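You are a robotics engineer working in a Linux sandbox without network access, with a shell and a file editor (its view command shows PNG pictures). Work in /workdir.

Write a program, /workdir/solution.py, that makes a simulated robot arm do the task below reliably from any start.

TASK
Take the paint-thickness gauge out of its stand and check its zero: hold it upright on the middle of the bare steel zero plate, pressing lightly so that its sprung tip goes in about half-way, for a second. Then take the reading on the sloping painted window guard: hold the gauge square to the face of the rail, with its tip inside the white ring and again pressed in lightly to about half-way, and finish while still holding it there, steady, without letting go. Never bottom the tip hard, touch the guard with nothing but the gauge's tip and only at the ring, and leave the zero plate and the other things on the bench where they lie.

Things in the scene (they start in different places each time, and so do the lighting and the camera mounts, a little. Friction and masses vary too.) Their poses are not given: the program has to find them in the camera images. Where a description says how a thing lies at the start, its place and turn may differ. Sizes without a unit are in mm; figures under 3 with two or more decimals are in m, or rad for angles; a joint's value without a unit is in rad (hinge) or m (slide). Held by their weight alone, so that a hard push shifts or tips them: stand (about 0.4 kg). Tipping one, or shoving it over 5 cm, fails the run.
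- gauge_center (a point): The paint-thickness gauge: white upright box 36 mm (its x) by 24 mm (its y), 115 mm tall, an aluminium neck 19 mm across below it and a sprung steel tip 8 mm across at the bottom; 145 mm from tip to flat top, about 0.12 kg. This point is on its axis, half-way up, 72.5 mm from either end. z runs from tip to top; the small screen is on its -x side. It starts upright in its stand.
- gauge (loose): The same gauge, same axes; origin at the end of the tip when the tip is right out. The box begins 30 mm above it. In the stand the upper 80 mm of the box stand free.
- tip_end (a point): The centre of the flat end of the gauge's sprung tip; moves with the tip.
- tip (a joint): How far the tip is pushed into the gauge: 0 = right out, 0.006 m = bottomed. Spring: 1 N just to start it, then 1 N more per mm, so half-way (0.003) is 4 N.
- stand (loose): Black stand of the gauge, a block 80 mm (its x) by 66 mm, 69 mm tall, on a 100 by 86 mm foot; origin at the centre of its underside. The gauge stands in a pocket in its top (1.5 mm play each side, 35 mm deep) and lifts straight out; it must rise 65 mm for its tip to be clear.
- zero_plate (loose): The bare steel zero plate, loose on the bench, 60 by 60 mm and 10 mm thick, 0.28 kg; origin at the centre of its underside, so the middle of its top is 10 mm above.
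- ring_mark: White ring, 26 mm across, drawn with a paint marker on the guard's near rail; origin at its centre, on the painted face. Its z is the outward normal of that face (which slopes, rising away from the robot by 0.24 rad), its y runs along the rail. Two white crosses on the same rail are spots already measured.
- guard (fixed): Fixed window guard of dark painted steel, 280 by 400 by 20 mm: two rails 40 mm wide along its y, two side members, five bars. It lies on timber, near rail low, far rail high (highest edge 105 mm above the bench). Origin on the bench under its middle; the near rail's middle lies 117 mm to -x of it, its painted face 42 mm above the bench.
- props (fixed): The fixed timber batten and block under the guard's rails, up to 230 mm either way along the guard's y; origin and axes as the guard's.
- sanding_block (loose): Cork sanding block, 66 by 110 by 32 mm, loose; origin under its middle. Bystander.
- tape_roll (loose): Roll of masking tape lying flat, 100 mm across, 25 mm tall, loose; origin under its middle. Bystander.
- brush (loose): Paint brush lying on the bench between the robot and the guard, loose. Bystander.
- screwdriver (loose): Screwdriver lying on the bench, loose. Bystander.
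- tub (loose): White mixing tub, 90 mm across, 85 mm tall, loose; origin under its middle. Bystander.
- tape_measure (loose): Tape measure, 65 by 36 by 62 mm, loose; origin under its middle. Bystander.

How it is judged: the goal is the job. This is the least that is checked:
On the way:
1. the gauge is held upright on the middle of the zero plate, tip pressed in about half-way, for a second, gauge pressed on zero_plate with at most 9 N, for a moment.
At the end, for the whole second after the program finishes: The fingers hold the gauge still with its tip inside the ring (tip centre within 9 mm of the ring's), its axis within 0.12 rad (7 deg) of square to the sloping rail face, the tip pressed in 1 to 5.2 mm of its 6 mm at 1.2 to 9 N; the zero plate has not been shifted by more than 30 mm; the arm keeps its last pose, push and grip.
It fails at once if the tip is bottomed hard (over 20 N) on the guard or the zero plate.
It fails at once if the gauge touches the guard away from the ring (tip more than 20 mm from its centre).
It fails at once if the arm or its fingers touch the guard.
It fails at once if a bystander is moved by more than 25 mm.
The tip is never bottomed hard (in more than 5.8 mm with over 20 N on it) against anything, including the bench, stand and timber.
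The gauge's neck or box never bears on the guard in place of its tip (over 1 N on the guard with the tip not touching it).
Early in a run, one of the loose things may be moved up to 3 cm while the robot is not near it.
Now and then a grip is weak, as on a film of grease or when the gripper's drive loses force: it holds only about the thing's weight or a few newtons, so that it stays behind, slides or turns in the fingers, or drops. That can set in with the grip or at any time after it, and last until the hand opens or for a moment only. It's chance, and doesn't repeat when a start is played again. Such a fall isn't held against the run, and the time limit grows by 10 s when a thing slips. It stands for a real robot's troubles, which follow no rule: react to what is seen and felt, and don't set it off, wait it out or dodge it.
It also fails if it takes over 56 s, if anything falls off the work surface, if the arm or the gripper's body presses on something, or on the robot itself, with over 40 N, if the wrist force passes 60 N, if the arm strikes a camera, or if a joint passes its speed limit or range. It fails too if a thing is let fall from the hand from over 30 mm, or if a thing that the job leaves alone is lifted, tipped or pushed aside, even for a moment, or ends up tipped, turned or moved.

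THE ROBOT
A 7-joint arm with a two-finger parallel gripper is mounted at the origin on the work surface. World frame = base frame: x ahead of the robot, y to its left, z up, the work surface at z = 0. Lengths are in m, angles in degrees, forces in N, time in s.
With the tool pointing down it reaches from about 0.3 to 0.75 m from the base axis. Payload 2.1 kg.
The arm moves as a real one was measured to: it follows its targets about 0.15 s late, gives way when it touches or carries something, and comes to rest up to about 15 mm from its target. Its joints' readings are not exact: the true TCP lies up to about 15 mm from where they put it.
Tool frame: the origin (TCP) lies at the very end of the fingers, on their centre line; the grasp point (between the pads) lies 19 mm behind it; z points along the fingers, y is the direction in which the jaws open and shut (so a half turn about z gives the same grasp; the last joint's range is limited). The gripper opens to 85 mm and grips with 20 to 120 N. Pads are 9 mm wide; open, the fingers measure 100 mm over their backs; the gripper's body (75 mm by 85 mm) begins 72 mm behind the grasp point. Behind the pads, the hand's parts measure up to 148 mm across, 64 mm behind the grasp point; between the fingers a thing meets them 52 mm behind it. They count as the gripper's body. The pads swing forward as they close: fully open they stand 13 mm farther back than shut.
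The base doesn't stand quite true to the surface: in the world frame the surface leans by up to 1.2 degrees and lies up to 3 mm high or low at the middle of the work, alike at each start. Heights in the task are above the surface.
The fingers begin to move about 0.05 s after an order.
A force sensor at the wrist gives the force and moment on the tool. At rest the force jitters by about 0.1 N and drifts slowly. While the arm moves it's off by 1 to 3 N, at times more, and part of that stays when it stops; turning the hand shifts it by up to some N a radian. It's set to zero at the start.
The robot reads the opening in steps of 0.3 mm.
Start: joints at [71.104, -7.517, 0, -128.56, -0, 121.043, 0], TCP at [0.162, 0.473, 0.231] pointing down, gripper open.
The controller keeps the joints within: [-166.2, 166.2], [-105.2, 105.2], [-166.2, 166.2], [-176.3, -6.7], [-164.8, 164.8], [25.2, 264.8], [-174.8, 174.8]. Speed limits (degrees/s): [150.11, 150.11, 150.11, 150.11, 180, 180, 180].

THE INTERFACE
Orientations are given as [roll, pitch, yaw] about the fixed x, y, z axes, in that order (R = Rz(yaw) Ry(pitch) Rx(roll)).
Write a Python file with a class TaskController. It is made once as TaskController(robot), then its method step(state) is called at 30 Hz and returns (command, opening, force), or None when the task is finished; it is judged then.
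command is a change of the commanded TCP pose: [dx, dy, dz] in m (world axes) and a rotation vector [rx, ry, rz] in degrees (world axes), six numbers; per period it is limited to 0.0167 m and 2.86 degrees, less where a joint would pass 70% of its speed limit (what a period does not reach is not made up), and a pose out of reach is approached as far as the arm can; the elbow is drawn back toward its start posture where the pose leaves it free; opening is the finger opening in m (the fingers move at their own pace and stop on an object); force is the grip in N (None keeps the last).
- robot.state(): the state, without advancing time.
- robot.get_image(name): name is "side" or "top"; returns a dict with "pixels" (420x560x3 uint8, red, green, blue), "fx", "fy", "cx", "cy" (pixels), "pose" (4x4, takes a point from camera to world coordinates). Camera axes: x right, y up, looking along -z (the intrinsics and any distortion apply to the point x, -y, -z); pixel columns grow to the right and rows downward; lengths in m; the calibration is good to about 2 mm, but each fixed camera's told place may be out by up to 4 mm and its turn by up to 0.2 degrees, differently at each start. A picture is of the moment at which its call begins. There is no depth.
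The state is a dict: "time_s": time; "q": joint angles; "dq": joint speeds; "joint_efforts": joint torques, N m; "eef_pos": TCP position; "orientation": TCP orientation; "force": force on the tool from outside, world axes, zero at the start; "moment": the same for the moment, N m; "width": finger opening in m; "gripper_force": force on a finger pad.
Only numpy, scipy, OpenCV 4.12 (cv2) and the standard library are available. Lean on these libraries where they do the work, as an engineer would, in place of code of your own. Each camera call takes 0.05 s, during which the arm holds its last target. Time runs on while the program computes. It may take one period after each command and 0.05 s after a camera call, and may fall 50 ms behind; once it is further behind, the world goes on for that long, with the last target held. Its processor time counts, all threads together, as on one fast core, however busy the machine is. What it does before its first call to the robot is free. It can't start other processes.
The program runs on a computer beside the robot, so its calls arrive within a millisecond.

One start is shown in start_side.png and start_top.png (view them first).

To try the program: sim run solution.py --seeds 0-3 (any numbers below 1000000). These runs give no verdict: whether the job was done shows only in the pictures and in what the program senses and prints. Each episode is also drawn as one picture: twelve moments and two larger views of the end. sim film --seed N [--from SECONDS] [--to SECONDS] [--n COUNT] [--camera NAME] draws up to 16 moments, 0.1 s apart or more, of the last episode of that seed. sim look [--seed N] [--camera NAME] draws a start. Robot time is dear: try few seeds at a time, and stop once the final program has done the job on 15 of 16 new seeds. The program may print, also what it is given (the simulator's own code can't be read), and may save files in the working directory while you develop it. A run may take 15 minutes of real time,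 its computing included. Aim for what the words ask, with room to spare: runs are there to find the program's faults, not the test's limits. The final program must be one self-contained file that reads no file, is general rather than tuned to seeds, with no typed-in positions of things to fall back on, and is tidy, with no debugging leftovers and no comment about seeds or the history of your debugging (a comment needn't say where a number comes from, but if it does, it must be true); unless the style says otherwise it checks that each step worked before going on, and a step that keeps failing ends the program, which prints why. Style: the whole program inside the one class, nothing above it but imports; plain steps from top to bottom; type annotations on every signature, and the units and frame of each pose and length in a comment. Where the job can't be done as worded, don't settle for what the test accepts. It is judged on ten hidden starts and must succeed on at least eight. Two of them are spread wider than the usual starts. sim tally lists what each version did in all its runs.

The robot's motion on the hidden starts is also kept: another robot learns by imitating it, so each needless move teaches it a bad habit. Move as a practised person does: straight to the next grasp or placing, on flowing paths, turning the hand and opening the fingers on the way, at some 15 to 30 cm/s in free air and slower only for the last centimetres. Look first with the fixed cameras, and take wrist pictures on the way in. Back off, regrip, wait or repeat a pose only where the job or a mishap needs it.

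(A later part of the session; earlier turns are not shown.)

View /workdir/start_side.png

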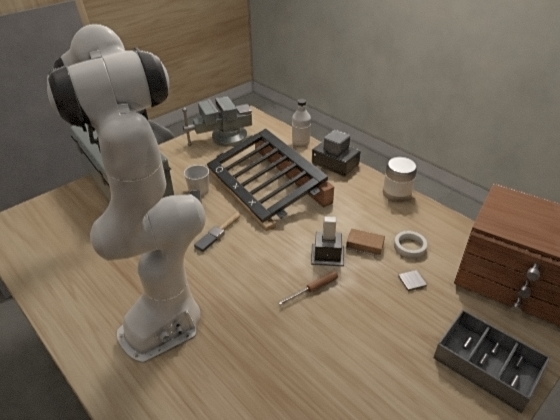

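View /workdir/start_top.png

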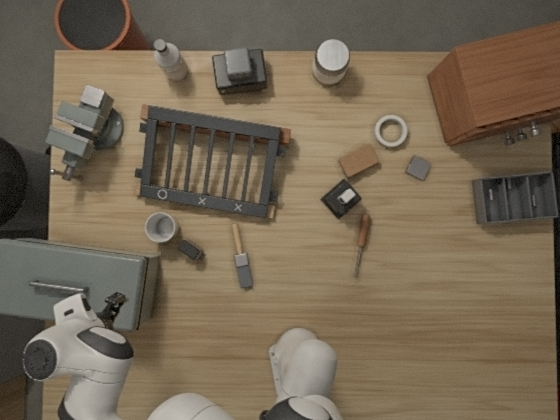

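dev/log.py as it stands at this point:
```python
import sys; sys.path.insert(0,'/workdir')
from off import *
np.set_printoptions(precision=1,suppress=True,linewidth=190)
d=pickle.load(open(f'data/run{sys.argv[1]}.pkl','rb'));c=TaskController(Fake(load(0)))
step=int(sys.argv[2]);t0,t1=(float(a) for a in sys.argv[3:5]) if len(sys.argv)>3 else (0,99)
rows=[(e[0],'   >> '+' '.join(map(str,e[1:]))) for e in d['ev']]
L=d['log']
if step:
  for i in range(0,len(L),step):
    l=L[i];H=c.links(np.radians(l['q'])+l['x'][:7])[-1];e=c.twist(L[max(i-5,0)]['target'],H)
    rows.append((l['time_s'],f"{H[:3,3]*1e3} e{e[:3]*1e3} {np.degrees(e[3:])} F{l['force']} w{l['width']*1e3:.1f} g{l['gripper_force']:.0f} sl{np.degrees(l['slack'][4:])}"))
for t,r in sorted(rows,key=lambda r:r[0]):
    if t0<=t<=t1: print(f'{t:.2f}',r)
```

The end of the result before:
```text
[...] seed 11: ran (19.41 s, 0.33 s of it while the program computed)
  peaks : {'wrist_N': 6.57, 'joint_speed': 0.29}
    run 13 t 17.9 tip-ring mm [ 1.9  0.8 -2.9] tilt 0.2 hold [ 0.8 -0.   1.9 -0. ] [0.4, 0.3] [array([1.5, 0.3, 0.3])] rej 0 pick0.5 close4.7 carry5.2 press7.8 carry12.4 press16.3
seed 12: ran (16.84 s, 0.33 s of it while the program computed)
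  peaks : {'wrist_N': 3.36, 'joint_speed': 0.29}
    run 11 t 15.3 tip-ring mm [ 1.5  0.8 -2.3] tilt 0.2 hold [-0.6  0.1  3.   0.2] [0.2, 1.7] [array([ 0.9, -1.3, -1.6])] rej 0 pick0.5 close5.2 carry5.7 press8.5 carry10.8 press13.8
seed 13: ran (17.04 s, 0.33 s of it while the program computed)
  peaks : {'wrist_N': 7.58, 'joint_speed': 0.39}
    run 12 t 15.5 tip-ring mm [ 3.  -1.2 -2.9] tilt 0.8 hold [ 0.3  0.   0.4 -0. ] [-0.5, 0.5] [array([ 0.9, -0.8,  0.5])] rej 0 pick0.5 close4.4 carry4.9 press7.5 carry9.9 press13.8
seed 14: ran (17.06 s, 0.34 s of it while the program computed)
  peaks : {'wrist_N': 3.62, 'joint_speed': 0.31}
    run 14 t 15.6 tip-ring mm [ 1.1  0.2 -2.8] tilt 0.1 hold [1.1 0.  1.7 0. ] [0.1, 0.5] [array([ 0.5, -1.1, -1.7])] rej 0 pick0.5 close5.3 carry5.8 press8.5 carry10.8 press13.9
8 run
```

```bash
cd /workdir; python3 dev/log.py 10 3 3.5 20 | grep -v 'rim\|flanks' | cut -c1-110; python3 dev/log.py 9 2 4.6 7 | cut -c1-110
```

```text
3.51 [ 472.3 -152.3  153.9] e[-5.1  0.2 -0.2] [0.2 0.4 0.1] F[-2.6 -1.5 -0.3] w62.1 g0 sl[ 0.8  0.7 -1.1]
3.66 [ 474.2 -150.3  126.8] e[-2.8  2.4 -2.9] [-0.1  0.8  0.1] F[-0.2  0.9 -1.4] w62.1 g0 sl[ 0.8  0.7 -1.1]
3.76 [ 475.2 -150.6  115.5] e[-1.7  2.3 -2.8] [-0.3  0.9  0. ] F[-0.2 -1.  -1.6] w62.1 g0 sl[ 0.8  0.7 -1.1]
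3.86 [ 476.  -151.5  106.8] e[-1.1  1.4  1.6] [-0.2  0.7  0. ] F[-0.1 -1.5  0.4] w62.1 g0 sl[ 0.8  0.7 -1.1]
3.96 [ 476.4 -152.7  100.4] e[-0.7  0.2  1.2] [-0.2  0.5 -0. ] F[-0.2 -0.5 -0.6] w62.1 g0 sl[ 0.8  0.7 -1.1]
4.06 [ 476.9 -153.4   96.1] e[-0.2 -0.5  1.5] [-0.1  0.3 -0. ] F[-0.3 -0.5 -0.3] w62.1 g0 sl[ 0.8  0.7 -1.1]
4.16 [ 477.3 -153.5   93. ] e[ 0.2 -0.6  1.9] [-0.   0.1 -0. ] F[-0.  -0.5  0.3] w62.1 g0 sl[ 0.8  0.7 -1.1]
4.26 [ 477.5 -153.2   90.5] e[ 0.5 -0.3  2.1] [ 0. -0. -0.] F[-0.2 -0.4 -0. ] w62.1 g0 sl[ 0.8  0.7 -1.1]
4.33    >> fit side fit_flat.<lambda> 0.45 [-0.4  0.3] 1.1
4.33    >> PHASE pick/close
4.41 [ 477.6 -152.9   87.3] e[0.5 0.  1. ] [ 0.  -0.1 -0. ] F[-0.5  0.2  0.1] w62.1 g0 sl[ 0.8  0.7 -1.1]
4.51 [ 477.6 -153.    86. ] e[ 0.5 -0.   1.1] [ 0.  -0.1 -0. ] F[-0.4  0.  -0.4] w52.8 g0 sl[ 0.8  0.7 -1.1]
4.61 [ 477.7 -152.8   85.5] e[0.7 0.1 0.6] [ 0.1 -0.1 -0. ] F[-0.3 -0.2  0. ] w39.1 g0 sl[ 0.8  0.7 -1.1]
4.71 [ 477.8 -152.6   85.3] e[0.7 0.3 0.4] [ 0.1 -0.1 -0. ] F[-0.2 -0.4  0.2] w29.2 g0 sl[ 0.8  0.7 -1. ]
4.81    >> correct True [1.4 0.1 0.5]
4.81    >> PHASE measure:plate/carry:plate
4.81 [ 478.3 -152.5   85.4] e[1.2 0.4 0.5] [ 0.2 -0.2 -0. ] F[ 0.1 -0.4  1.2] w22.6 g59 sl[ 0.8  0.3 -1.1]
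4.91 [ 478.4 -152.6   85.2] e[1.4 0.3 0.4] [ 0.3 -0.3 -0.1] F[-1.8  0.6  6.5] w22.6 g59 sl[-0.8 -0.7  0.5]
5.01 [ 478.5 -152.6   85.3] e[ 0.2 -0.1 -2.5] [ 0.1 -0.1 -0.1] F[-1.9 -0.   4.9] w22.6 g60 sl[-0.8 -0.7  1.1]
5.11 [ 478.5 -152.7   85.4] e[ 0.2 -0.2 -7.1] [ 0.1 -0.1 -0. ] F[-0.7 -0.1 -0.1] w22.6 g59 sl[-0.8 -0.7  1.1]
5.21 [ 479.  -152.9   86.5] e[  0.7  -0.4 -12.2] [-0.  -0.1  0. ] F[-0.3 -0.4 -2.1] w22.6 g59 sl[-0.8 -0.7  1.
5.31 [ 479.9 -153.    91.9] e[  1.6  -0.5 -15.1] [-0.1 -0.1  0.1] F[-0.5 -1.  -4.4] w22.6 g59 sl[-0.8 -0.7  1.
5.41 [ 480.4 -153.3  102.5] e[  2.1  -0.7 -15.4] [-0.1  0.   0.1] F[ 0.2 -0.9 -2.2] w22.6 g59 sl[-0.8 -0.7  1.
5.51 [ 481.2 -153.4  117.9] e[  2.9  -0.9 -14.2] [-0.  -0.   0.1] F[-2.3  0.1 -1.4] w22.6 g59 sl[-0.8 -0.7  1.
5.61    >> gauge [-1.  -0.  -0.3  0. ] 1.24
5.61 [ 483.1 -153.2  137.3] e[  4.8  -0.7 -12.7] [ 0.1 -0.3  0.1] F[ 0.8 -1.  -2.8] w22.6 g59 sl[-0.8 -0.7 -1.
5.76 [ 484.  -153.8  169.2] e[ 5.7 -1.1 -1.8] [ 0.2 -0.7  0.3] F[ 0.7 -0.2  0.3] w22.6 g59 sl[-0.8 -0.7 -1.1]
5.86 [ 479. -166.  184.] e[ 7.7 11.1 -8.2] [-0.1 -0.6  0.6] F[ 1.9  3.3 -2. ] w22.6 g59 sl[-0.8 -0.7 -1.1]
5.96 [ 469.3 -194.6  192.9] e[ 4.6  5.6 -4.1] [-0.3 -0.6  0.3] F[ 1.3  0.2 -0.7] w22.6 g59 sl[-0.8 -0.7 -1.1]
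6.06 [ 457.6 -224.6  196.1] e[-0.4 -0.6 -2.9] [-0.3 -0.7  0. ] F[ 1.5 -1.8 -2. ] w22.6 g59 sl[ 0.  -0.7 -1.1]
6.16 [ 447.2 -248.8  197.3] e[-4.1 -0.8 -2.1] [-0.3 -0.7 -0.1] F[ 0.3 -1.5 -2.5] w22.6 g59 sl[ 0.8 -0.7 -1.1]
6.26 [ 439.5 -269.7  197.2] e[-5.1  2.3 -1.6] [-0.5 -0.7 -0.2] F[ 0.1  0.6 -1.2] w22.6 g59 sl[ 0.8 -0.4 -1.1]
6.36 [ 433.3 -290.9  196. ] e[-4.6  4.9 -1.3] [-0.5 -0.7 -0.3] F[-0.6  1.5 -2. ] w22.6 g59 sl[ 0.8  0.7 -1.1]
6.46    >> fit side fit_flat.<lambda> 0.46 [-0.6  0.3] 1.2
6.46    >> gauge [-0.4 -0.  -0.   0. ] 0.66
6.46 [ 427.4 -313.7  194.2] e[-4.   5.4 -0.7] [-0.5 -0.7 -0.4] F[ 0.4 -0.4 -1.8] w22.6 g59 sl[ 0.8  0.7 -1.1]
6.61 [ 419.6 -345.7  190.3] e[-5.4 -4.  -0.5] [-0.5 -0.7 -0.4] F[-0.5 -1.1 -2.7] w22.6 g59 sl[ 0.8  0.7 -1.1]
6.71 [ 414.6 -361.1  184. ] e[-1.8 10.9  4.8] [-0.3 -0.4 -0.3] F[ 0.9  0.3 -0.9] w22.6 g59 sl[ 0.8  0.7 -1.1]
6.86 [ 405.4 -381.9  161.7] e[-7.6  2.  -3.5] [ 0.1  0.  -0.5] F[-1.1 -1.7 -2. ] w22.6 g59 sl[ 0.8  0.7 -1.1]
6.92    >> fit side fit_flat.<lambda> 0.46 [-0.4  0.1] 1.2
6.92    >> gauge [-0.3 -0.   0.3  0. ] 0.58
7.01 [ 407.7 -383.5  138.8] e[ -4.9   1.3 -10.6] [ 0.2  0.6 -0.2] F[-1.   0.  -1.6] w22.6 g59 sl[ 0.8  0.7 -1.
7.11 [ 411.6 -381.6  127.8] e[-0.9  3.7 -3.3] [0.2 0.8 0.1] F[ 0.8 -0.4 -3. ] w22.6 g59 sl[ 0.8  0.7 -1.1]
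7.21 [ 413.2 -381.8  119.1] e[0.7 3.5 0.5] [0.1 0.8 0.1] F[ 0.7 -0.7 -1.6] w22.6 g59 sl[ 0.8  0.7 -1.1]
7.24    >> fit side fit_flat.<lambda> 0.43 [-0.5  0.2] 1.3
7.24    >> gauge [-0.4 -0.   0.3  0. ] 0.75
7.36 [ 412.4 -384.8  110.4] e[-0.   0.5 -2.5] [0.  0.6 0.1] F[-0.5 -1.4 -2.1] w22.6 g59 sl[ 0.8  0.7 -1.1]
7.46 [ 412.  -386.1  107.9] e[-0.5 -0.9 -0.6] [0.  0.4 0. ] F[-0.5 -0.3 -1.3] w22.6 g59 sl[ 0.8  0.7 -1.1]
7.56 [ 412.  -386.1  105.6] e[-0.5 -1.   1.9] [0.  0.2 0. ] F[-1.  -0.4 -1.5] w22.6 g59 sl[ 0.8  0.7 -1.1]
7.66    >> PHASE measure:plate/press:plate
7.66 [ 412.3 -385.4  103.2] e[-0.3 -0.3  1.8] [0.  0.1 0. ] F[-0.8 -0.7 -1.3] w22.6 g59 sl[ 0.8  0.7 -1.1]
7.76 [ 412.7 -384.8  101.1] e[0.1 0.3 1.4] [ 0.1 -0.1  0.1] F[-0.3  0.  -1.7] w22.6 g59 sl[ 0.8  0.7 -1.1]
7.86 [ 413.1 -384.5   99.4] e[0.5 0.6 1. ] [ 0.1 -0.2  0.1] F[-0.1 -0.2 -2.6] w22.6 g59 sl[ 0.8  0.7 -1.1]
7.96 [ 413.3 -384.5   97.9] e[0.7 0.6 1. ] [ 0.1 -0.2  0.1] F[-0.  -0.  -1.3] w22.6 g59 sl[ 0.8  0.7 -1.1]
8.06 [ 413.4 -384.4   96.4] e[0.8 0.6 0.9] [ 0.2 -0.3  0. ] F[ 0.1 -0.1 -1.5] w22.6 g59 sl[ 0.8  0.7 -1.1]
8.16 [ 413.5 -384.4   94.7] e[0.9 0.7 0.7] [ 0.2 -0.3  0. ] F[-0.1 -0.3 -1.6] w22.6 g59 sl[ 0.8  0.7 -1.1]
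8.26 [ 413.6 -384.2   93. ] e[1.  0.9 0.5] [ 0.3 -0.4  0. ] F[ 0.2 -0.8 -1.3] w22.6 g59 sl[ 0.8  0.7 -1.1]
8.36 [ 413.8 -384.1   91.3] e[1.2 1.  0.4] [ 0.3 -0.4  0. ] F[-0.5 -0.3 -1.7] w22.6 g59 sl[ 0.8  0.7 -1.1]
8.46 [ 414.1 -384.1   90. ] e[1.5 1.  0.6] [ 0.4 -0.5  0. ] F[-0.6 -0.3 -0.4] w22.6 g59 sl[ 0.8  0.7 -1.1]
8.56 [ 414.4 -384.1   89.7] e[1.8 1.  1.7] [ 0.4 -0.6 -0. ] F[-0.7 -0.4  0.5] w22.6 g59 sl[ 0.8  0.7 -1.1]
8.66 [ 414.6 -384.2   89.2] e[2.  0.9 2.8] [ 0.4 -0.6 -0. ] F[-0.6 -0.   0.7] w22.6 g59 sl[ 0.8  0.7 -1.1]
8.76 [ 414.7 -384.2   88.6] e[2.2 0.9 3.2] [ 0.5 -0.7 -0.1] F[-1.1 -0.   1.5] w22.6 g59 sl[ 0.8  0.7 -1.1]
8.86 [ 414.9 -384.2   88.1] e[2.3 0.9 3.6] [ 0.5 -0.8 -0.1] F[-0.5 -0.5  1.8] w22.6 g59 sl[ 0.8  0.7 -1.1]
8.96 [ 415.  -384.2   87.8] e[2.4 0.9 3.9] [ 0.5 -0.8 -0. ] F[-1.  -0.1  2. ] w22.6 g59 sl[ 0.8  0.7 -1.1]
9.06 [ 415.1 -384.2   87.7] e[2.5 0.9 4.1] [ 0.5 -0.8  0. ] F[-1.  -0.2  1.9] w22.6 g59 sl[ 0.8  0.7 -1.1]
9.16 [ 415.1 -384.2   87.6] e[2.5 0.9 4.2] [ 0.5 -0.8  0.1] F[-0.7 -0.   2.5] w22.6 g59 sl[ 0.8  0.7 -1.1]
9.26 [ 415.1 -384.2   87.5] e[2.6 0.8 4.2] [ 0.5 -0.9  0.2] F[-0.8 -0.3  2.6] w22.6 g59 sl[ 0.8  0.6 -1.1]
9.36 [ 415.1 -384.2   87.4] e[2.5 0.8 4.2] [ 0.6 -0.9  0.2] F[-0.7 -0.2  2.4] w22.6 g59 sl[ 0.8  0.5 -1.1]
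9.46 [ 415.1 -384.2   87.3] e[2.5 0.8 3.9] [ 0.6 -0.9  0.3] F[-0.8 -0.5  2.7] w22.6 g59 sl[ 0.8  0.5 -1.1]
9.56 [ 415.1 -384.2   87.2] e[2.5 0.9 3.8] [ 0.6 -0.8  0.4] F[-0.5 -0.7  3. ] w22.6 g59 sl[ 0.8  0.3 -1. ]
9.66 [ 415.  -384.2   87.1] e[2.4 0.9 3.6] [ 0.6 -0.8  0.5] F[-0.5 -0.8  2.9] w22.6 g59 sl[ 0.7  0.1 -1. ]
9.76 [ 415.  -384.2   87. ] e[2.4 0.9 3.2] [ 0.6 -0.8  0.5] F[-0.2 -0.9  3.3] w22.6 g59 sl[ 0.6 -0.2 -1. ]
9.86 [ 415.  -384.1   87. ] e[2.4 0.9 2.8] [ 0.6 -0.8  0.6] F[ 0.1 -1.2  3.5] w22.6 g59 sl[ 0.6 -0.5 -0.9]
9.96 [ 414.9 -384.1   86.9] e[2.3 1.  2.4] [ 0.6 -0.8  0.7] F[ 0.2 -1.   3.2] w22.6 g59 sl[ 0.5 -0.7 -0.8]
10.06 [ 414.9 -384.1   86.8] e[2.3 1.  1.8] [ 0.6 -0.8  0.7] F[ 0.1 -1.   3.3] w22.6 g59 sl[ 0.4 -0.7 -0.8]
10.16 [ 414.9 -384.    86.7] e[2.3 1.1 1.2] [ 0.5 -0.7  0.8] F[ 0.2 -0.9  3.4] w22.6 g59 sl[ 0.4 -0.7 -0.7]
10.26 [ 414.9 -384.    86.7] e[2.3 1.1 0.7] [ 0.5 -0.7  0.8] F[ 0.5 -0.8  3.2] w22.6 g59 sl[ 0.3 -0.7 -0.7]
10.36 [ 414.9 -383.9   86.6] e[2.3 1.2 0.2] [ 0.5 -0.7  0.8] F[ 0.6 -0.8  3.1] w22.6 g59 sl[ 0.2 -0.7 -0.6]
10.46 [ 414.8 -383.9   86.6] e[ 2.3  1.2 -0.4] [ 0.5 -0.6  0.8] F[ 0.7 -0.8  3.4] w22.6 g59 sl[ 0.1 -0.7 -0.6]
10.56 [ 414.8 -383.9   86.5] e[ 2.2  1.2 -0.9] [ 0.5 -0.6  0.8] F[ 0.7 -0.4  3.3] w22.6 g59 sl[ 0.1 -0.7 -0.5]
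10.66 [ 414.9 -383.9   86.5] e[ 2.3  1.2 -1.4] [ 0.4 -0.6  0.8] F[ 0.5 -0.6  3.2] w22.6 g59 sl[ 0.  -0.7 -0.5]
10.76 [ 414.9 -383.9   86.5] e[ 2.3  1.2 -2. ] [ 0.4 -0.6  0.8] F[ 0.4 -0.4  3.7] w22.6 g59 sl[-0.1 -0.7 -0.4]
10.86 [ 415.  -383.9   86.5] e[ 2.4  1.2 -2.5] [ 0.4 -0.5  0.8] F[0.3 0.  3.7] w22.6 g59 sl[-0.1 -0.7 -0.4]
10.96 [ 415.  -383.9   86.6] e[ 2.5  1.2 -3. ] [ 0.4 -0.5  0.8] F[0.3 0.4 3.5] w22.6 g59 sl[-0.2 -0.7 -0.3]
11.06 [ 415.1 -383.9   86.7] e[ 2.5  1.2 -3.6] [ 0.3 -0.5  0.8] F[-0.1  0.6  3.2] w22.6 g59 sl[-0.3 -0.7 -0.3]
11.16 [ 415.  -384.2   87. ] e[ 2.5  0.9 -3.9] [ 0.3 -0.5  0.8] F[-0.4  0.4  3. ] w22.6 g59 sl[-0.3 -0.7 -0.2]
11.26 [ 414.9 -384.5   87.3] e[ 2.3  0.6 -4.2] [ 0.2 -0.5  0.8] F[0.2 0.2 2.7] w22.6 g59 sl[-0.4 -0.7 -0.2]
11.36 [ 414.8 -384.8   87.5] e[ 2.2  0.3 -4.4] [ 0.2 -0.4  0.8] F[-0.2 -0.1  2.7] w22.6 g59 sl[-0.4 -0.7 -0.2]
11.46 [ 414.7 -384.8   87.6] e[ 2.2  0.3 -4.6] [ 0.1 -0.4  0.8] F[0.3 0.2 2.6] w22.6 g59 sl[-0.4 -0.7 -0.2]
11.56 [ 414.8 -384.8   87.6] e[ 2.2  0.3 -4.7] [ 0.1 -0.4  0.8] F[0.2 0.3 2.4] w22.6 g59 sl[-0.4 -0.7 -0.2]
11.66 [ 414.8 -384.8   87.6] e[ 2.2  0.3 -4.7] [ 0.1 -0.4  0.8] F[-0.2  0.2  2.2] w22.6 g59 sl[-0.4 -0.7 -0.2]
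11.76 [ 414.7 -384.9   87.7] e[ 2.2  0.2 -4.8] [ 0.1 -0.4  0.8] F[0.1 0.3 2.1] w22.6 g59 sl[-0.4 -0.7 -0.2]
11.86 [ 414.7 -384.9   87.7] e[ 2.1  0.2 -4.8] [ 0.1 -0.4  0.8] F[-0.   0.2  2.4] w22.6 g59 sl[-0.4 -0.6 -0.2]
11.96 [ 414.7 -384.9   87.7] e[ 2.1  0.2 -4.7] [ 0.1 -0.4  0.8] F[0.  0.3 2.3] w22.6 g59 sl[-0.4 -0.6 -0.2]
12.06 [ 414.7 -384.9   87.7] e[ 2.1  0.2 -4.6] [ 0.1 -0.4  0.8] F[-0.   0.1  2.2] w22.6 g59 sl[-0.4 -0.5 -0.2]
12.16 [ 414.7 -384.9   87.7] e[ 2.1  0.2 -4.6] [ 0.1 -0.4  0.8] F[-0.1  0.2  2.2] w22.6 g59 sl[-0.4 -0.5 -0.2]
12.26 [ 414.7 -384.9   87.8] e[ 2.2  0.2 -4.5] [ 0.1 -0.4  0.8] F[ 0.1 -0.1  2.2] w22.6 g59 sl[-0.4 -0.4 -0.2]
12.36    >> correct True [0.3]
12.36    >> gauge [-0.4 -0.   0.3  0. ] 1.12
12.36    >> PHASE measure:ring/carry:ring
12.36 [ 414.8 -385.    87.8] e[ 2.2  0.1 -4.4] [ 0.1 -0.4  0.8] F[-0.2  0.3  2.5] w22.6 g59 sl[ 0.8  0.7 -1.1]
12.51 [ 414.8 -385.1   87.8] e[ 2.3  0.  -4.3] [ 0.1 -0.4  0.8] F[-0.6  0.1  2. ] w22.6 g59 sl[ 0.2 -0.7 -0.3]
12.61 [ 415.2 -385.2   88.3] e[ 0.4 -0.3 -3.8] [ 0.  -0.1 -0. ] F[-0.6  0.3  1. ] w22.6 g59 sl[-0.3 -0.7  0.1]
12.71 [ 416.  -386.2   90.8] e[ 1.3 -1.3 -6.7] [-0.1 -0.3 -0. ] F[ 0.1 -0.5 -1.8] w22.6 g59 sl[-0.8 -0.7  0.6]
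12.81 [ 416.6 -387.    95.5] e[ 1.8 -2.  -9. ] [-0.3 -0.4  0.1] F[-0.9 -0.3 -2.8] w22.6 g59 sl[-0.8 -0.7  1.1]
12.91 [ 417.  -387.7  103.8] e[  2.3  -2.7 -10.1] [-0.4 -0.3  0. ] F[-0.7 -0.3 -2. ] w22.6 g59 sl[-0.8 -0.7  1
13.01 [ 417.8 -388.1  116.5] e[ 3.1 -3.1 -9.8] [-0.4 -0.3 -0.2] F[ 0.1 -0.1 -1.7] w22.6 g59 sl[-0.8 -0.7  1.1]
13.11 [ 418.6 -388.2  133.1] e[ 3.8 -3.2 -9.4] [-0.4 -0.4 -0.2] F[-0.9 -0.9 -2.2] w22.6 g59 sl[-0.8 -0.7  1.1]
13.21 [ 419.2 -386.2  152.6] e[ 4.4 -3.  -9.8] [-0.3 -0.5 -0.2] F[-1.8 -4.9 -0.4] w22.6 g59 sl[-0.8 -0.   1.1]
13.31 [ 420.6 -373.1  168.8] e[  5.7 -10.7  -4.9] [ 0.1 -0.4 -0.2] F[-0.9 -3.7 -0.1] w22.6 g59 sl[-0.8  0.7  1
13.41 [ 425.8 -350.5  178.6] e[ 10.7 -13.7  -1.7] [ 0.  -0.5 -0.1] F[-1.8 -1.4 -0.6] w22.6 g59 sl[-0.4  0.7  1
13.51 [ 428.8 -320.5  182.8] e[ 13.4 -11.1  -2.5] [ 0.1 -0.2  0.2] F[ 0.1  0.1 -2.4] w22.6 g59 sl[0.8 0.7 1.1]
13.61 [ 428.5 -289.7  185.2] e[12.9 -8.3 -4. ] [0.2 0.3 0.2] F[ 0.7  0.8 -2.5] w22.6 g59 sl[0.8 0.7 1.1]
13.71 [ 427.2 -259.6  188.2] e[11.3 -6.7 -4.4] [0.2 0.7 0.2] F[ 0.  -1.  -1.6] w22.6 g59 sl[0.8 0.7 1.1]
13.81 [ 425.9 -230.   191.5] e[ 9.7 -5.7 -3.9] [0.4 1.  0.2] F[ 0.1 -0.1 -1.7] w22.6 g59 sl[0.8 0.7 1.1]
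13.91 [ 424.6 -200.1  194.4] e[ 8.2 -4.7 -3.5] [0.5 1.3 0.2] F[-0.8 -1.4 -0.3] w22.6 g59 sl[0.8 0.7 1.1]
14.01 [ 423.3 -169.9  196.8] e[ 6.7 -3.3 -3.3] [0.6 1.6 0.3] F[-1.9 -0.2 -0.7] w22.6 g59 sl[0.8 0.7 1.1]
14.11 [ 422.2 -139.8  198.7] e[ 5.4 -2.1 -3.3] [0.6 1.9 0.4] F[-0.8  1.9 -0.4] w22.6 g59 sl[0.8 0.7 1.1]
14.21 [ 421.7 -110.2  200.4] e[ 4.7 -1.4 -3.4] [0.6 2.  0.5] F[-1.5 -1.1 -0.2] w22.6 g59 sl[0.8 0.7 1.1]
14.31 [421.4 -80.8 201.9] e[ 4.1 -0.9 -3.5] [0.5 2.  0.5] F[-1.3  0.7 -1.7] w22.6 g59 sl[0.8 0.7 1.1]
14.41 [421.1 -51.5 203.3] e[ 3.5 -0.6 -3.6] [0.5 2.  0.6] F[ 1.2 -0.6 -1.9] w22.6 g59 sl[0.8 0.7 1.1]
14.51 [420.7 -22.3 204.7] e[ 2.9 -0.3 -3.6] [0.4 2.  0.6] F[ 1.2  0.3 -3.5] w22.6 g59 sl[0.8 0.7 1.1]
14.61 [420.3   6.9 206.1] e[ 2.3 -0.  -3.4] [0.3 1.9 0.6] F[ 1.4 -0.6 -1.3] w22.6 g59 sl[0.8 0.7 1.1]
14.71 [419.9  35.9 207.4] e[ 1.6  0.1 -3.3] [0.2 1.8 0.6] F[ 0.6 -1.6 -1.6] w22.6 g59 sl[0.8 0.7 1.1]
14.81 [419.5  64.9 208.6] e[ 0.9  0.1 -3.1] [0.1 1.7 0.6] F[ 0.3 -1.8 -0.6] w22.6 g59 sl[0.8 0.7 1.1]
14.91 [418.8  93.4 209.1] e[-0.2 -0.3 -3.4] [-0.   1.5  0.6] F[ 0.2  0.2 -0.4] w22.6 g59 sl[0.8 0.7 1.1]
15.01 [417.2 121.  209.3] e[-2.1 -1.6 -4. ] [-0.2  1.3  0.5] F[ 1.6  1.8 -2.1] w22.6 g59 sl[0.8 0.7 1.1]
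15.11 [415.4 148.4 211.4] e[-4.3 -3.1 -2.3] [-0.3  0.8  0.4] F[ 0.1  0.5 -1.6] w22.6 g59 sl[0.8 0.7 1.1]
15.21 [413.8 176.9 214.3] e[-6.4 -3.4  0.2] [-0.1  0.4  0.2] F[-1.6 -0.3 -1.9] w22.6 g59 sl[-0.2  0.7  1.1]
15.31 [412.5 205.7 216. ] e[-8.3 -3.3  1.9] [0.2 0.2 0.1] F[ 0.3  0.5 -2. ] w22.6 g59 sl[-0.8  0.7  1.1]
15.41 [412.6 231.1 216.2] e[-8.8 -6.4  2.4] [-0.3 -0.1  0.5] F[-1.2 -0.4 -2.8] w22.6 g59 sl[-0.8  0.7  1.1]
15.51 [413.4 257.  215.6] e[-8.7 -8.7  2.6] [-0.7 -0.3  0.6] F[-2.2 -0.3 -2.8] w22.6 g59 sl[-0.8  0.7  1.1]
15.57    >> gauge [-0.2 -0.   0.1  0. ] 1.03
15.66 [414.9 296.6 213.9] e[-8.1  3.4  2.3] [-0.9 -0.7  0.5] F[-1.5  1.9  0.1] w22.6 g59 sl[-0.8  0.7  1.1]
15.76 [415.7 316.9 211.4] e[-8.3 -2.5  2. ] [-0.8 -0.5  0.5] F[-1.6 -2.5 -0.1] w22.6 g59 sl[-0.8  0.7  1.1]
15.86 [418.3 337.4 208.2] e[ -7.9 -16.8   5.2] [-1.2 -0.8  0.6] F[-0.6 -0.8  0. ] w22.6 g59 sl[-0.8  0.7  1.1]
16.01 [421.5 362.8 194.6] e[-7.4 -7.2  1.1] [-1.1 -0.8  0.3] F[-1.8  2.2 -1.5] w22.6 g59 sl[-0.8  0.7  1.1]
16.04    >> gauge [-0.4 -0.   0.3  0. ] 0.35
16.16 [430.  363.3 172.3] e[-2.5 -7.3 -6.3] [-0.9  0.1 -0.1] F[-0.1 -0.3 -1.9] w22.6 g59 sl[-0.8  0.7  1.1]
16.26 [434.7 362.3 158.9] e[-1.8 -7.9 -2.8] [-0.6  0.5 -0.2] F[ 1.1 -1.  -1.5] w22.6 g59 sl[-0.8  0.7  1.1]
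16.36    >> gauge [-0.5 -0.1  0.2  0. ] 0.62
16.36 [437.4 364.1 148.3] e[-1.8 -6.  -1.9] [-0.3  0.6 -0.2] F[ 0.6 -0.7 -2.4] w22.6 g59 sl[-0.8  0.7  1.1]
16.51 [438.8 369.2 139.7] e[-1.7 -0.9 -5.4] [-0.   0.7 -0.1] F[-0.7 -0.2 -2.2] w22.6 g59 sl[-0.8  0.7  1.1]
16.61 [440.1 371.2 138. ] e[-1.8  1.1 -1.2] [ 0.   0.5 -0.1] F[-0.3  0.1 -1.9] w22.6 g59 sl[-0.8  0.7  1.1]
16.71 [441.6 371.7 136.9] e[-0.9  1.4  0.3] [ 0.   0.2 -0.1] F[-0.3 -0.2 -1.7] w22.6 g59 sl[-0.8  0.7  1.1]
16.77    >> PHASE measure:ring/press:ring
16.81 [442.8 371.3 135.7] e[-0.2  1.   1.2] [-0.   0.  -0.1] F[-0.4 -0.5 -1.8] w22.6 g59 sl[-0.8  0.7  1.1]
16.91 [443.8 370.9 134.5] e[0.4 0.7 1.4] [-0.  -0.1 -0.1] F[-0.7 -0.5 -1.9] w22.6 g59 sl[-0.8  0.7  1.1]
17.01 [444.5 370.7 133.1] e[0.7 0.5 1.5] [-0.1 -0.1 -0.1] F[-0.5 -0.8 -1.9] w22.6 g59 sl[-0.8  0.7  1.1]
17.11 [445.  370.7 131.5] e[0.9 0.4 1.4] [-0.1 -0.1 -0.1] F[-0.2 -0.4 -1.4] w22.6 g59 sl[-0.8  0.7  1.1]
17.21 [445.4 370.7 129.8] e[0.9 0.4 1.2] [-0.1 -0.1 -0.1] F[-0.9 -0.3 -1.3] w22.6 g59 sl[-0.8  0.7  1.1]
17.31 [445.8 370.7 128. ] e[0.9 0.4 0.9] [-0.1 -0.2 -0.1] F[-0.5 -1.  -2.1] w22.6 g59 sl[-0.8  0.7  1.1]
17.41 [446.2 370.7 126.4] e[1.  0.4 0.7] [-0.1 -0.2 -0.1] F[-0.9 -1.  -0.1] w22.6 g59 sl[-0.8  0.7  1.1]
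17.51 [446.8 370.8 125.8] e[1.2 0.5 1.5] [-0.1 -0.3 -0.1] F[-1.4 -0.7  0.8] w22.6 g59 sl[-0.8  0.7  1.1]
17.61 [447.2 371.  125.4] e[1.3 0.7 2.5] [-0.1 -0.4 -0. ] F[-1.3 -0.7  1.2] w22.6 g59 sl[-0.8  0.7  1.1]
17.71 [447.6 371.1 125. ] e[1.6 0.8 2.9] [-0.2 -0.5 -0. ] F[-1.7 -0.7  1.4] w22.6 g59 sl[-0.8  0.7  1.1]
17.81 [448.1 371.2 124.7] e[1.9 0.9 3.1] [-0.2 -0.6  0. ] F[-2.1 -0.5  2.1] w22.6 g59 sl[-0.8  0.7  1.1]
17.91 [448.4 371.3 124.5] e[2.2 0.9 3.1] [-0.3 -0.7  0.1] F[-2.2 -0.5  2.1] w22.6 g59 sl[-0.8  0.7  1.1]
18.01 [448.7 371.3 124.2] e[2.4 1.  2.8] [-0.3 -0.8  0.1] F[-2.2 -0.7  2.5] w22.6 g59 sl[-0.6  0.5  0.9]
18.11 [448.9 371.3 123.9] e[2.6 1.  2.4] [-0.4 -0.9  0.1] F[-2.4 -0.4  2.6] w22.6 g59 sl[-0.2  0.3  0.6]
18.21 [448.8 371.3 123.5] e[2.6 1.  1.8] [-0.4 -0.9 -0. ] F[-1.9 -0.2  3.4] w22.6 g59 sl[ 0.3 -0.1  0.3]
18.31 [448.8 371.3 123.3] e[2.8 1.  1.1] [-0.3 -0.8 -0.3] F[-1.4  0.2  3.8] w22.6 g59 sl[ 0.8 -0.6 -0.2]
18.41 [448.8 371.1 123. ] e[2.9 0.8 0.2] [-0.1 -0.6 -0.6] F[-1.  -0.4  3.7] w22.6 g59 sl[ 0.8 -0.7 -0.7]
18.51 [448.7 371.  122.8] e[ 3.   0.7 -0.9] [-0.1 -0.4 -0.6] F[-1.1 -0.3  3.9] w22.6 g59 sl[ 0.8 -0.7 -1.1]
18.61 [448.9 371.  122.8] e[ 3.4  0.7 -1.8] [-0.1 -0.3 -0.3] F[-1.  -0.7  3.9] w22.6 g59 sl[ 0.8 -0.7 -1.1]
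18.71 [448.9 371.1 123. ] e[ 3.6  0.8 -2.5] [-0.2 -0.2 -0. ] F[-0.8 -1.2  3.7] w22.6 g59 sl[ 0.8 -0.7 -1.1]
18.81 [448.8 371.2 123.5] e[ 3.8  1.  -3. ] [-0.2 -0.2  0.1] F[-1.3 -1.3  3.6] w22.6 g59 sl[ 0.8 -0.7 -1.1]
18.91 [448.6 371.6 123.9] e[ 3.8  1.3 -3.5] [-0.1 -0.2  0.1] F[-1.1 -0.7  3. ] w22.6 g59 sl[ 0.8 -0.7 -1.1]
19.01 [448.4 371.9 124.2] e[ 3.8  1.6 -4. ] [-0.1 -0.2  0.1] F[-1.4 -0.9  2.6] w22.6 g59 sl[ 0.8 -0.7 -1.1]
19.11 [448.3 372.1 124.5] e[ 3.8  1.8 -4.3] [-0.1 -0.2  0.2] F[-1.  -1.   2.2] w22.6 g59 sl[ 0.8 -0.7 -1.1]
19.21 [448.2 372.1 124.7] e[ 3.9  1.9 -4.5] [-0.1 -0.1  0.2] F[-1.1 -1.1  2.2] w22.6 g59 sl[ 0.8 -0.7 -1.1]
19.31 [448.2 372.1 124.7] e[ 3.9  1.9 -4.6] [-0.1 -0.1  0.2] F[-0.6 -1.   2.2] w22.6 g59 sl[ 0.8 -0.7 -1.1]
19.41 [448.2 372.1 124.8] e[ 3.9  1.9 -4.6] [-0.1 -0.1  0.2] F[-0.6 -1.   1.9] w22.6 g59 sl[ 0.8 -0.7 -1.1]
19.51 [448.1 372.1 124.9] e[ 3.8  1.9 -4.5] [-0.1 -0.1  0.2] F[-0.5 -0.4  2.1] w22.6 g59 sl[ 0.7 -0.6 -1. ]
19.61    >> correct True [3.]
19.61    >> gauge [-0.3 -0.  -0.1  0. ] 0.93
19.61    >> PHASE 
19.61 [447.9 372.2 124.4] e[ 3.6  1.9 -4.9] [-0.2 -0.1  0.2] F[-0.8 -0.6  1.9] w22.6 g59 sl[ 0.7 -0.5 -1. ]
4.63 [ 500.4 -175.4   85.1] e[0.6 0.3 0.8] [ 0.1 -0.1 -0. ] F[ 0.1 -0.1 -0.1] w47.7 g0 sl[ 0.8  0.7 -1.1]
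4.70 [ 500.6 -175.2   84.8] e[0.7 0.4 0.5] [ 0.2 -0.2 -0.1] F[-0.2 -0.2 -0.3] w39.1 g0 sl[ 0.8  0.7 -1.1]
4.77 [ 500.7 -175.    84.6] e[0.8 0.6 0.3] [ 0.2 -0.2 -0.1] F[-0.2  0.3 -0.4] w32.6 g0 sl[ 0.7  0.7 -1. ]
4.83 [ 500.7 -174.8   84.4] e[0.9 0.8 0.1] [ 0.3 -0.2 -0.1] F[0.  0.2 0.5] w25.7 g0 sl[ 0.6  0.7 -1. ]
4.90    >> correct True [1.3 1.3 0.3]
4.90    >> PHASE measure:plate/carry:plate
4.90 [ 501.2 -174.8   84.5] e[1.4 0.8 0.2] [ 0.3 -0.3 -0.1] F[ 0.3  0.2 -0.3] w22.6 g59 sl[ 0.8  0.5 -1.1]
4.97 [ 501.4 -174.9   84.4] e[1.5 0.8 0.1] [ 0.4 -0.3 -0.1] F[-1.   0.2  5.2] w22.6 g59 sl[-0.4 -0.7 -0.2]
5.03 [ 501.5 -174.9   84.4] e[1.7 0.7 0.1] [ 0.4 -0.4 -0.1] F[-0.1 -0.2  2.3] w22.6 g59 sl[-0.8 -0.7  0.8]
5.10 [ 501.5 -174.9   84.3] e[ 0.3 -0.1 -2.7] [ 0.1 -0.1 -0. ] F[ 0.4 -0.   0.5] w23.0 g46 sl[-0.8 -0.7  1.1]
5.13    >> PHASE measure:plate/carry:plate/put_back
5.17 [ 501.4 -175.    84.2] e[ 0.2 -0.2 -5.8] [ 0.1 -0.   0.1] F[0.1 0.4 0.4] w24.0 g7 sl[-0.4  0.3  0.8]
5.23 [ 501.6 -175.1   84.4] e[ 0.3 -0.2 -9.1] [ 0.  -0.   0.1] F[-0.1  0.1 -1. ] w24.0 g6 sl[0.6 0.7 0.1]
5.30 [ 502.4 -175.1   85.4] e[  1.2  -0.2 -11.1] [-0.  -0.1  0. ] F[ 0.2 -0.4 -0.5] w24.0 g6 sl[ 0.8  0.7 -0.5
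5.37 [ 503.8 -175.4   86.9] e[ 2.5 -0.5 -7. ] [-0.  -0.3  0. ] F[ 0.5  0.1 -0.7] w24.0 g6 sl[ 0.8  0.7 -1.1]
5.43 [ 504.3 -175.6   87.5] e[ 3.1 -0.7 -3.7] [ 0.  -0.4 -0. ] F[ 0.2  0.2 -0.2] w24.0 g6 sl[ 0.8  0.7 -1.1]
5.50    >> PHASE pick/open
5.50 [ 504.3 -175.5   87.3] e[ 3.  -0.7 -1.2] [ 0.1 -0.5 -0.1] F[ 0.1 -0.5  0.2] w24.0 g6 sl[ 0.8 -0.5 -1.1]
5.57 [ 504.2 -175.5   87.2] e[ 2.9 -0.7  1.3] [ 0.2 -0.5 -0.1] F[-0.2  0.1  0. ] w25.0 g0 sl[ 0.7 -0.5 -1. ]
5.63 [ 504.2 -175.1   87. ] e[ 3.  -0.3  3.8] [ 0.3 -0.5 -0.1] F[0.2 0.3 0.2] w34.6 g0 sl[ 0.6 -0.5 -0.9]
5.70 [ 504.3 -174.5   86.8] e[ 0.1  1.  -0.5] [ 0.2 -0.   0. ] F[0.1 0.2 0.1] w44.9 g0 sl[ 0.6 -0.5 -0.9]
5.73    >> fit side sight_wrist.rim 0.49 [ 0.  -0.4] 0.0
5.73    >> fit side sight_wrist.flanks 0.38 [-1.9  0. ] 0.0
5.73    >> fit side fit_flat.<lambda> 0.38 [ 0.2 -0.7] 1.2
5.73    >> PHASE pick
5.82 [ 504.4 -173.6   86.4] e[ 0.2  1.9 -0.9] [ 0.3 -0.   0.1] F[-0.1  0.1 -0. ] w61.4 g0 sl[-0.8 -0.7  1.1]
5.88 [ 504.4 -173.5   86.3] e[ 0.1  2.  -1. ] [ 0.3 -0.   0.1] F[ 0.2  0.6 -0.1] w62.1 g0 sl[-0.8  0.3  0.9]
5.95 [ 503.4 -174.9   86. ] e[-0.1  0.6 -0.8] [0.1 0.  0.2] F[ 0.3  0.3 -0.3] w62.1 g0 sl[-0.8  0.7  0.8]
5.98    >> fit side fit_flat.<lambda> 0.44 [-0.5  0.4] 0.3
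5.98    >> PHASE pick/close
6.07 [ 502.2 -177.    85.8] e[ 1.  -1.6  0.7] [-0.3 -0.2  0.2] F[-0.1  0.5  0.1] w62.1 g0 sl[-0.8  0.6  0.8]
6.13 [ 502.  -177.6   85.7] e[ 1.7 -2.1  1.3] [-0.4 -0.1  0.2] F[ 0.2 -0.1 -0.3] w57.6 g0 sl[-0.7  0.6  0.8]
6.20 [ 501.9 -177.8   85.7] e[ 2.  -2.3  1.5] [-0.5 -0.1  0.2] F[ 0.1 -0.1 -0.1] w47.7 g0 sl[-0.6  0.6  0.8]
6.27 [ 501.8 -177.7   85.6] e[ 1.9 -2.2  1.4] [-0.4 -0.1  0.1] F[ 0.3 -0.  -0.1] w39.1 g0 sl[-0.5  0.6  0.7]
6.33 [ 501.8 -177.4   85.4] e[ 1.9 -2.   1.3] [-0.4 -0.1  0.1] F[ 0.3  0.3 -0.3] w32.6 g0 sl[-0.4  0.6  0.7]
6.40 [ 501.6 -177.1   85.2] e[ 1.7 -1.6  1. ] [-0.3 -0.1  0.1] F[0.3 0.9 0.4] w25.7 g0 sl[-0.4  0.6  0.6]
6.47    >> correct True [ 2.3 -1.2  1.3]
6.47    >> PHASE measure:plate/carry:plate
6.47 [ 501.8 -176.9   85.4] e[ 1.9 -1.5  1.2] [-0.3 -0.1  0.1] F[-0.3  0.5 -0.3] w22.6 g59 sl[-0.8 -0.1  1.1]
6.53 [ 501.6 -176.9   85.2] e[ 1.7 -1.5  1.1] [-0.2 -0.1  0. ] F[0.3 0.1 2.8] w22.6 g59 sl[-0.8 -0.7  1.1]
6.60 [ 501.6 -177.    85.2] e[ 1.7 -1.5  1.1] [-0.2 -0.1 -0. ] F[0.6 0.3 2.3] w22.6 g59 sl[-0.8 -0.7  1.1]
6.67 [ 501.5 -176.9   85.3] e[-0.2  0.  -2.5] [ 0.   0.  -0.1] F[ 0.8 -0.3  0.2] w22.6 g59 sl[-0.8 -0.7  1.1]
6.73 [ 501.  -176.6   85.5] e[-0.8  0.4 -5.3] [ 0.   0.2 -0.2] F[ 0.2  0.  -1.6] w22.6 g59 sl[-0.8 -0.7  1.1]
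6.80 [ 500.1 -176.    86.4] e[-1.6  0.9 -8. ] [ 0.1  0.3 -0.2] F[ 0.5  0.1 -2. ] w22.6 g59 sl[-0.8 -0.7  1.1]
6.87 [ 500.  -175.8   89. ] e[-1.8  1.1 -9.7] [ 0.1  0.3 -0.1] F[-0.1  0.2 -1.5] w22.6 g59 sl[-0.8 -0.7  1.1]
6.93 [ 500.3 -175.7   93.9] e[ -1.5   1.2 -10.1] [ 0.1  0.3 -0.1] F[ 0.1 -0.5 -1.4] w22.6 g59 sl[-0.8 -0.7  1.
7.00 [ 500.9 -175.8  100.7] e[-0.8  1.1 -9.6] [ 0.1  0.2 -0.1] F[ 0.3  1.  -2.4] w22.6 g59 sl[-0.8 -0.7  1.1]
```

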